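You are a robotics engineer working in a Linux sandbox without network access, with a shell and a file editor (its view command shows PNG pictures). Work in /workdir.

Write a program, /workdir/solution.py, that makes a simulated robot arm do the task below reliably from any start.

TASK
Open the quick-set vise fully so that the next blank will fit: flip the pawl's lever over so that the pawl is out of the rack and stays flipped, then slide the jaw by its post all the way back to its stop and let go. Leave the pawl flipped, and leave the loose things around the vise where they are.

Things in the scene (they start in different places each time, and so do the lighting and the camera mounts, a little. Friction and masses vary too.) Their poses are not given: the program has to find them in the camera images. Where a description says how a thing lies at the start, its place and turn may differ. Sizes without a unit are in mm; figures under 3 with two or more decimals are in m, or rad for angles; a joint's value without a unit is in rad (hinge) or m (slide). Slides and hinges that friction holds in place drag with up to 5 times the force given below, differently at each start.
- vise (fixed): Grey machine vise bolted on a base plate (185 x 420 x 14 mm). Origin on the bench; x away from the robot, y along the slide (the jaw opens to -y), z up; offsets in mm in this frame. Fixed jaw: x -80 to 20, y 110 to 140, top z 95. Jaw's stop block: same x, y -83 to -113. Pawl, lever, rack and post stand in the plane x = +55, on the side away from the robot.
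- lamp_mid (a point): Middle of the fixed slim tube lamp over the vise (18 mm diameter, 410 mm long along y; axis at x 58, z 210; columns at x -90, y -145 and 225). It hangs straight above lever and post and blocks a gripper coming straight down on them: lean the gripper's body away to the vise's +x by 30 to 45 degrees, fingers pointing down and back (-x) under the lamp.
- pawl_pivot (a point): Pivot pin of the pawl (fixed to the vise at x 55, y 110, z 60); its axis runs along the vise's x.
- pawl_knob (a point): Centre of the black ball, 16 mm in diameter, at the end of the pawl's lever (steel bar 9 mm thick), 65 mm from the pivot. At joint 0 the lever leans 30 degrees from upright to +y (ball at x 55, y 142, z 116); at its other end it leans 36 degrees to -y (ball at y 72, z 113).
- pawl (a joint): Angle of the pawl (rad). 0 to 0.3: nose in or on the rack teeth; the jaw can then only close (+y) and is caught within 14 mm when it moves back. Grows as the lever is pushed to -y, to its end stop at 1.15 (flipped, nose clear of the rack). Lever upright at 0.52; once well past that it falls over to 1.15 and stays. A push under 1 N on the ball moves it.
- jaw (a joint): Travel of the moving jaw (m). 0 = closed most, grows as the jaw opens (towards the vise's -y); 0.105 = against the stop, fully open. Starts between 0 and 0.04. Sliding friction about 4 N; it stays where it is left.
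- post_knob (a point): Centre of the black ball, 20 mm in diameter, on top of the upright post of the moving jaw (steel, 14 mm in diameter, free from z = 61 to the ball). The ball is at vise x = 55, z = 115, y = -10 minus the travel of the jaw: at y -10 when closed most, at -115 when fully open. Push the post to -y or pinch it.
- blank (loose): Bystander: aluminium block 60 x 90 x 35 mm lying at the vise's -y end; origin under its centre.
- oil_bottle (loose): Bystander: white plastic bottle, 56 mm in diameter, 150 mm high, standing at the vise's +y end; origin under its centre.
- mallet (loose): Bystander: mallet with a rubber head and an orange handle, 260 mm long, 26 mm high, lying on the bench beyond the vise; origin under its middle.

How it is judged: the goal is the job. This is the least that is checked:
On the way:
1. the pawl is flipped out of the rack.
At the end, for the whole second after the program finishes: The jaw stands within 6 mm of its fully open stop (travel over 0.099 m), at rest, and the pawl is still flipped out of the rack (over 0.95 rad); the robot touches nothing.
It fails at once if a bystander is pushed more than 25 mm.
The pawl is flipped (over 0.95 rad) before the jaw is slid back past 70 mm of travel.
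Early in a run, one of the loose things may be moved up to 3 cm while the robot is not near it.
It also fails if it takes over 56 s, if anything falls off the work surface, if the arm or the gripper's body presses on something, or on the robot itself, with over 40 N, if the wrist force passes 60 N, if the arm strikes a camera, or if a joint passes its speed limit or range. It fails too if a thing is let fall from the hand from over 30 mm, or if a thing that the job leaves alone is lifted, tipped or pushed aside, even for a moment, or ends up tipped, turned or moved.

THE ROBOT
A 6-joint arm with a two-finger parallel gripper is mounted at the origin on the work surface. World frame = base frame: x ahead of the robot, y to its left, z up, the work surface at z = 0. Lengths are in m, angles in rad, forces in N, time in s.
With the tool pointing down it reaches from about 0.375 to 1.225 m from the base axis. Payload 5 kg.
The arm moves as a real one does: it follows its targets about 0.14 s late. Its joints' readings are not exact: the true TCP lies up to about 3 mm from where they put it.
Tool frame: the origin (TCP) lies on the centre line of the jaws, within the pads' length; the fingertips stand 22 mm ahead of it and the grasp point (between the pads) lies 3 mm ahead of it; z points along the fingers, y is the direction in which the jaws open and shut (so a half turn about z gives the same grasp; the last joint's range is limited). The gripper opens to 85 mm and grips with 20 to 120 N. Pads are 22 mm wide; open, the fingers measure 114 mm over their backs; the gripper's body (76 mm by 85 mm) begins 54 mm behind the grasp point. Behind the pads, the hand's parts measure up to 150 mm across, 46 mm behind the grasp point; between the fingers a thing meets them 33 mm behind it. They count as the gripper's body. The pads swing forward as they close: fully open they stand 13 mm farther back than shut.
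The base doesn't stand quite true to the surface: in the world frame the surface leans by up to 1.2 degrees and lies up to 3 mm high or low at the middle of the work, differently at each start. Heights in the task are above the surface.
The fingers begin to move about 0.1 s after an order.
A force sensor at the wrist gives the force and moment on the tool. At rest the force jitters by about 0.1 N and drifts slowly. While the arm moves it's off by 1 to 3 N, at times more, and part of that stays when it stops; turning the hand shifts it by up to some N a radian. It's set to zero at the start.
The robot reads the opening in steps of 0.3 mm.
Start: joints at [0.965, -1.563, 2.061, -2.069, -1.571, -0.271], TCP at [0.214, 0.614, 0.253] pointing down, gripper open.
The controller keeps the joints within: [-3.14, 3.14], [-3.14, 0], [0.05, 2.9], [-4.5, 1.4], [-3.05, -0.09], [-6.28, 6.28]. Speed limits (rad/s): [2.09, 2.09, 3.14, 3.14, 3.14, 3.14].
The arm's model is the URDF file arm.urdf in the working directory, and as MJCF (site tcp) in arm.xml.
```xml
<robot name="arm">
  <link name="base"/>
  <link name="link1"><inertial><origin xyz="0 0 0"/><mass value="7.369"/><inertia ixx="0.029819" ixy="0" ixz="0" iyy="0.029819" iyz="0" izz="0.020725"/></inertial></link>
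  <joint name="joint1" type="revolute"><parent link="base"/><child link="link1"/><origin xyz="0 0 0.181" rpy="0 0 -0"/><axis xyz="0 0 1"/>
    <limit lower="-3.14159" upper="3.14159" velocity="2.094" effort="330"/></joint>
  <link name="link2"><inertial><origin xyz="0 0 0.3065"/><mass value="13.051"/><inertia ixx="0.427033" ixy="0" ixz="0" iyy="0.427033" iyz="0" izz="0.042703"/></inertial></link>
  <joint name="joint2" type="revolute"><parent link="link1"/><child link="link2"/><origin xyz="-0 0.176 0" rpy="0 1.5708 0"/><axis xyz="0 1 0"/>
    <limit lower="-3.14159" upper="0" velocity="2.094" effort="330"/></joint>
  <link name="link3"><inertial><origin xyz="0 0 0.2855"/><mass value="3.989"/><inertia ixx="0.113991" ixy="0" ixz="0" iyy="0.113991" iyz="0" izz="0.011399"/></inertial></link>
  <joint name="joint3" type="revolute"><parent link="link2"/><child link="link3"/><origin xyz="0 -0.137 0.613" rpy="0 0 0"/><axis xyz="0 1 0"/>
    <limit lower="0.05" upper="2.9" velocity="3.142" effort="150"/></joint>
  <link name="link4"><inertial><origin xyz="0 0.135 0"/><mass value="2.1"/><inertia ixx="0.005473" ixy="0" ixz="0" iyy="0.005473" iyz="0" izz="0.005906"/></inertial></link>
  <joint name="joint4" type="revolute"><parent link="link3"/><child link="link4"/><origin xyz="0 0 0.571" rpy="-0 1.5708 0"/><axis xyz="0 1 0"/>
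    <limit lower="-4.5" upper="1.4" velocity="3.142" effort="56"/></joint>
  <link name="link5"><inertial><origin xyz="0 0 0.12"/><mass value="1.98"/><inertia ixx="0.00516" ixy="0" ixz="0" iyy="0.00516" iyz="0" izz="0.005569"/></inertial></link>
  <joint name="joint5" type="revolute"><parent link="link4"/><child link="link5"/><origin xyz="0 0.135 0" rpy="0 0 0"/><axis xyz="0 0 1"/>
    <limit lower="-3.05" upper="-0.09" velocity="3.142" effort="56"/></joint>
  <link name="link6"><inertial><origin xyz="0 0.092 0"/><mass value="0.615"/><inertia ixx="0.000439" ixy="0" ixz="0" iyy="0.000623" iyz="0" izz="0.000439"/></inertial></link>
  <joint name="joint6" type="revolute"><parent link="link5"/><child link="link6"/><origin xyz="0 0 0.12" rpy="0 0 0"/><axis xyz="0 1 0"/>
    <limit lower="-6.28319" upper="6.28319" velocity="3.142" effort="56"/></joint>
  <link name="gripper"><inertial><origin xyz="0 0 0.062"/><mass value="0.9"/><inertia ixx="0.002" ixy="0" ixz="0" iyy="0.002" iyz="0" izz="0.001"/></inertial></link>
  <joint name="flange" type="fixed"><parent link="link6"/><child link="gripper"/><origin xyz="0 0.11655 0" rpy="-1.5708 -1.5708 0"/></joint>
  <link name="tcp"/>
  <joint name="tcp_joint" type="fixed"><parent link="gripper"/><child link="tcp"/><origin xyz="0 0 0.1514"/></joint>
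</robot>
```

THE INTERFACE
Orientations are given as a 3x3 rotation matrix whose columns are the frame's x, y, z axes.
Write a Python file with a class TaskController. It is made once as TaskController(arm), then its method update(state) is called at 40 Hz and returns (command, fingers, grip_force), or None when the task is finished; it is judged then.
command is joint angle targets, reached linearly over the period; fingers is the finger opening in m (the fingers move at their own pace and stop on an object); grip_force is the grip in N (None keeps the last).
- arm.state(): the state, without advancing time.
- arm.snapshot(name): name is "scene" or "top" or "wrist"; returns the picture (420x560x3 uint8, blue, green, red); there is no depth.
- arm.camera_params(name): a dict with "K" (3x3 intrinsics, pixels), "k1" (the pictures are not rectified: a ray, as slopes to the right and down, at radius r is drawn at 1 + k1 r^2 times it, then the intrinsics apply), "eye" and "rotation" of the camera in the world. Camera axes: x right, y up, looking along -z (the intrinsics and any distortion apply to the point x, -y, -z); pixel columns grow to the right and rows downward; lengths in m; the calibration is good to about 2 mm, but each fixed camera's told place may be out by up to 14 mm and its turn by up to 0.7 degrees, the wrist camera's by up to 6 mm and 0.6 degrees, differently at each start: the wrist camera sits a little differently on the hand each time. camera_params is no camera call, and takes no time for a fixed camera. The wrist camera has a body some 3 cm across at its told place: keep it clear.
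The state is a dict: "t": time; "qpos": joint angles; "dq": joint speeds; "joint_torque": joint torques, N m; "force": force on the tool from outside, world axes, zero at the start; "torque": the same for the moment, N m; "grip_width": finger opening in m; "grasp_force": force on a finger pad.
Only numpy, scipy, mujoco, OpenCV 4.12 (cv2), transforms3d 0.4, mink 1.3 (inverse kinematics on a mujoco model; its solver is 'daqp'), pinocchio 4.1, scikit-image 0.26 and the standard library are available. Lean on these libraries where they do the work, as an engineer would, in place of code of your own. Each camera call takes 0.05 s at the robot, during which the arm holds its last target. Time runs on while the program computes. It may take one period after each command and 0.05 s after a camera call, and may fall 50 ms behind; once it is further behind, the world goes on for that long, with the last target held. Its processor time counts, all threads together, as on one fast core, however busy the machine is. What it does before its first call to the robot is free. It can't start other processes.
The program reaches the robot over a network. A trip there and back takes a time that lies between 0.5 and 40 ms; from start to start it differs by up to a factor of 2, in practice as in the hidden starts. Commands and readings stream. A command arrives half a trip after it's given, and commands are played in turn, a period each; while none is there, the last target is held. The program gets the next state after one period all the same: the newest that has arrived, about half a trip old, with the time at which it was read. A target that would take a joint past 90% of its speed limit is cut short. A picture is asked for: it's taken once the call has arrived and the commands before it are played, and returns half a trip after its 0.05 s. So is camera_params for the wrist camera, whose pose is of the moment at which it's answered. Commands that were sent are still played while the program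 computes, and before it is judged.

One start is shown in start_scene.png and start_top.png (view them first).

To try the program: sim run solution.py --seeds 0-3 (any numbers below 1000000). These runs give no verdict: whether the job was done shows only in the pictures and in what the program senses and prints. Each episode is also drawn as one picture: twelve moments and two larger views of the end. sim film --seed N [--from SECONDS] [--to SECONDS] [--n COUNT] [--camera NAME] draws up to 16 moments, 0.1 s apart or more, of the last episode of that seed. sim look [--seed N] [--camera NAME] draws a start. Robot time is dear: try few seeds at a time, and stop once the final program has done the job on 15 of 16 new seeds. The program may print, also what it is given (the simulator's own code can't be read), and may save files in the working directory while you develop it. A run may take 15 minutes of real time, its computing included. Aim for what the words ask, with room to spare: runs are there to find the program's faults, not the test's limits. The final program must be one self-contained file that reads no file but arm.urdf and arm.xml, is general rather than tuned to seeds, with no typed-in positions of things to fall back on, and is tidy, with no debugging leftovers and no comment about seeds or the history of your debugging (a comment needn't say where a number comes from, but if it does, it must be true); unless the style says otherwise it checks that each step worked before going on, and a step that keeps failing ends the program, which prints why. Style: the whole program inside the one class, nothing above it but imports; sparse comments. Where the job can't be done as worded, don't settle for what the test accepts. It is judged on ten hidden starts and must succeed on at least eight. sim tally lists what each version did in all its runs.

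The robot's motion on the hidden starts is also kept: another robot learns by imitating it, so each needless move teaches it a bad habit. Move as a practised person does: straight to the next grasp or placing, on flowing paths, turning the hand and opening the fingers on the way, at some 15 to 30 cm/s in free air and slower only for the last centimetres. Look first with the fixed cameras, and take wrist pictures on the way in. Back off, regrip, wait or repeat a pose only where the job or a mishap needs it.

View /workdir/start_scene.png

View /workdir/start_top.png

```bash
cd /workdir; ls -la; cat arm.xml; sim --help; nproc
```

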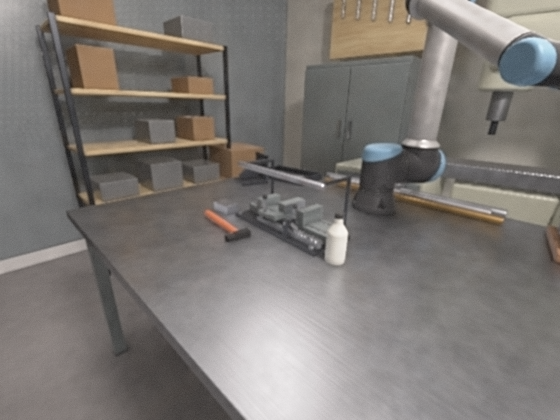

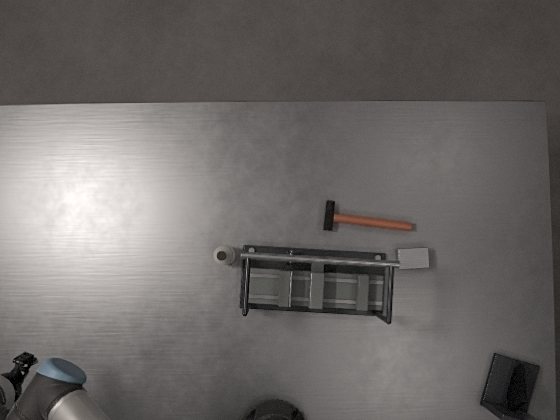

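```text
total 584
drwxr-xr-x  3 agent agent   4096 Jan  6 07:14 .
drwxr-xr-x 23 root  root    4096 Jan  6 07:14 ..
-rw-r--r--  1 agent agent   2861 Jan  1  1970 arm.urdf
-rw-r--r--  1 agent agent   1916 Jan  1  1970 arm.xml
drwxr-xr-x  2 agent agent   4096 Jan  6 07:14 pics
-rw-r--r--  1 agent agent 306456 Jan  1  1970 start_scene.png
-rw-r--r--  1 agent agent 270291 Jan  1  1970 start_top.png
<mujoco model="arm">
  <compiler angle="radian" eulerseq="XYZ"/>
  <worldbody>
    <body name="link1" pos="0 0 0.181" euler="0 0 -0">
      <joint name="joint1" axis="0 0 1" range="-3.14159 3.14159" armature="7.38"/>
      <inertial pos="0 0 0" mass="7.369" fullinertia="0.029819 0.029819 0.020725 0 0 0"/>
      <body name="link2" pos="-0 0.176 0" euler="0 1.5708 0">
        <joint name="joint2" axis="0 1 0" range="-3.14159 0" armature="7.38"/>
        <inertial pos="0 0 0.3065" mass="13.051" fullinertia="0.427033 0.427033 0.042703 0 0 0"/>
        <body name="link3" pos="0 -0.137 0.613" euler="0 0 0">
          <joint name="joint3" axis="0 1 0" range="0.05 2.9" armature="2.77"/>
          <inertial pos="0 0 0.2855" mass="3.989" fullinertia="0.113991 0.113991 0.011399 0 0 0"/>
          <body name="link4" pos="0 0 0.571" euler="-0 1.5708 0">
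            <joint name="joint4" axis="0 1 0" range="-4.5 1.4" armature="0.847"/>
            <inertial pos="0 0.135 0" mass="2.1" fullinertia="0.005473 0.005473 0.005906 0 0 0"/>
            <body name="link5" pos="0 0.135 0" euler="0 0 0">
              <joint name="joint5" axis="0 0 1" range="-3.05 -0.09" armature="0.839"/>
              <inertial pos="0 0 0.12" mass="1.98" fullinertia="0.00516 0.00516 0.005569 0 0 0"/>
              <body name="link6" pos="0 0 0.12" euler="0 0 0">
                <joint name="joint6" axis="0 1 0" range="-6.28319 6.28319" armature="0.833"/>
                <inertial pos="0 0.092 0" mass="0.615" fullinertia="0.000439 0.000623 0.000439 0 0 0"/>
                <body name="gripper" pos="0 0.11655 0" euler="-1.5708 -1.5708 0">
                  <inertial pos="0 0 0.062" mass="0.9" diaginertia="0.002 0.002 0.001"/>
                  <site name="tcp" pos="0 0 0.1514"/>
                </body>
              </body>
            </body>
          </body>
        </body>
      </body>
    </body>
  </worldbody>
</mujoco>usage: sim [-h] {run,look,film,tally} ...

positional arguments:
  {run,look,film,tally}

options:
  -h, --help            show this help message and exit
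4
```

```bash
cd /workdir; for c in run look film tally; do sim $c --help; done; python3 -c "
import cv2
a=cv2.imread('start_scene.png')[140:290,190:390];b=cv2.imread('start_top.png')[190:340,205:445]
cv2.imwrite('/tmp/a.png',cv2.resize(a,None,fx=6,fy=6,interpolation=cv2.INTER_CUBIC))
cv2.imwrite('/tmp/b.png',cv2.resize(b,None,fx=5,fy=5,interpolation=cv2.INTER_CUBIC))"; ls pics
```

View /tmp/a.png

View /tmp/b.png

```text
usage: sim run [-h] [--seeds SEEDS] [--film] program

positional arguments:
  program

options:
  -h, --help     show this help message and exit
  --seeds SEEDS
  --film
usage: sim look [-h] [--seed SEED] [--camera CAMERA]

options:
  -h, --help       show this help message and exit
  --seed SEED
  --camera CAMERA
usage: sim film [-h] [--seed SEED] [--from START] [--to STOP] [--n N]
                [--camera CAMERA]

options:
  -h, --help       show this help message and exit
  --seed SEED
  --from START
  --to STOP
  --n N
  --camera CAMERA
usage: sim tally [-h] [program]

positional arguments:
  program

options:
  -h, --help  show this help message and exit
```

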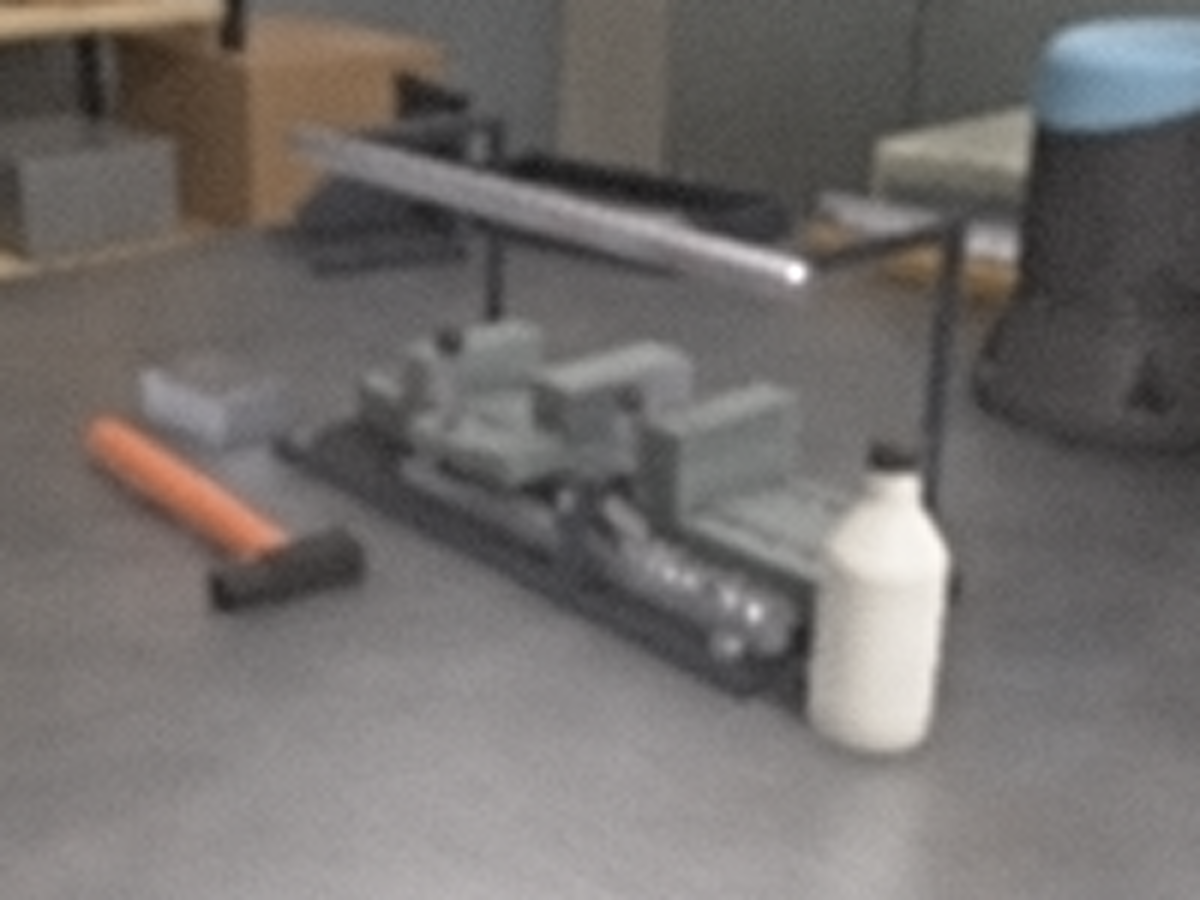

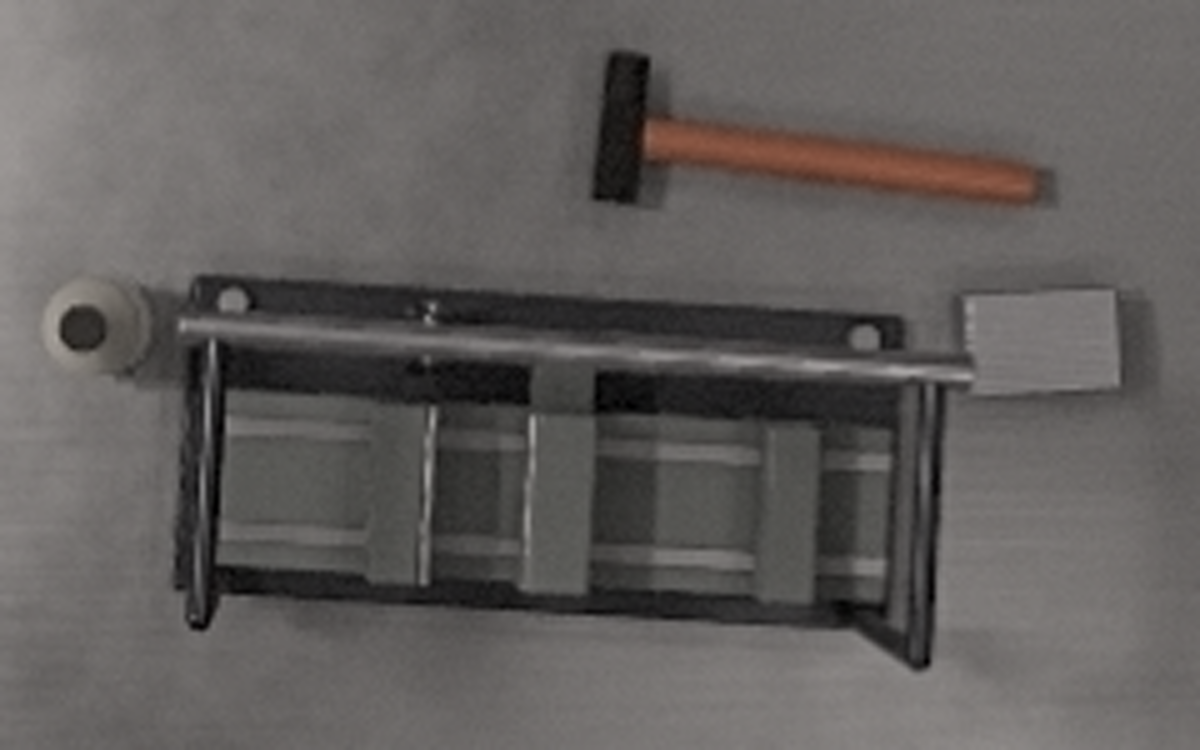

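```bash
cd /workdir; for s in 1 2 3 4 5 6; do sim look --seed $s --camera top; sim look --seed $s --camera scene; done; sim look --seed 1 --camera wrist; ls pics
```

```text
picture: /workdir/pics/look_1.png
picture: /workdir/pics/look_2.png
picture: /workdir/pics/look_3.png
picture: /workdir/pics/look_4.png
picture: /workdir/pics/look_5.png
picture: /workdir/pics/look_6.png
picture: /workdir/pics/look_7.png
picture: /workdir/pics/look_8.png
picture: /workdir/pics/look_9.png
picture: /workdir/pics/look_10.png
picture: /workdir/pics/look_11.png
picture: /workdir/pics/look_12.png
picture: /workdir/pics/look_13.png
look_1.png
look_10.png
look_11.png
look_12.png
look_13.png
look_2.png
look_3.png
look_4.png
look_5.png
look_6.png
look_7.png
look_8.png
look_9.png
```

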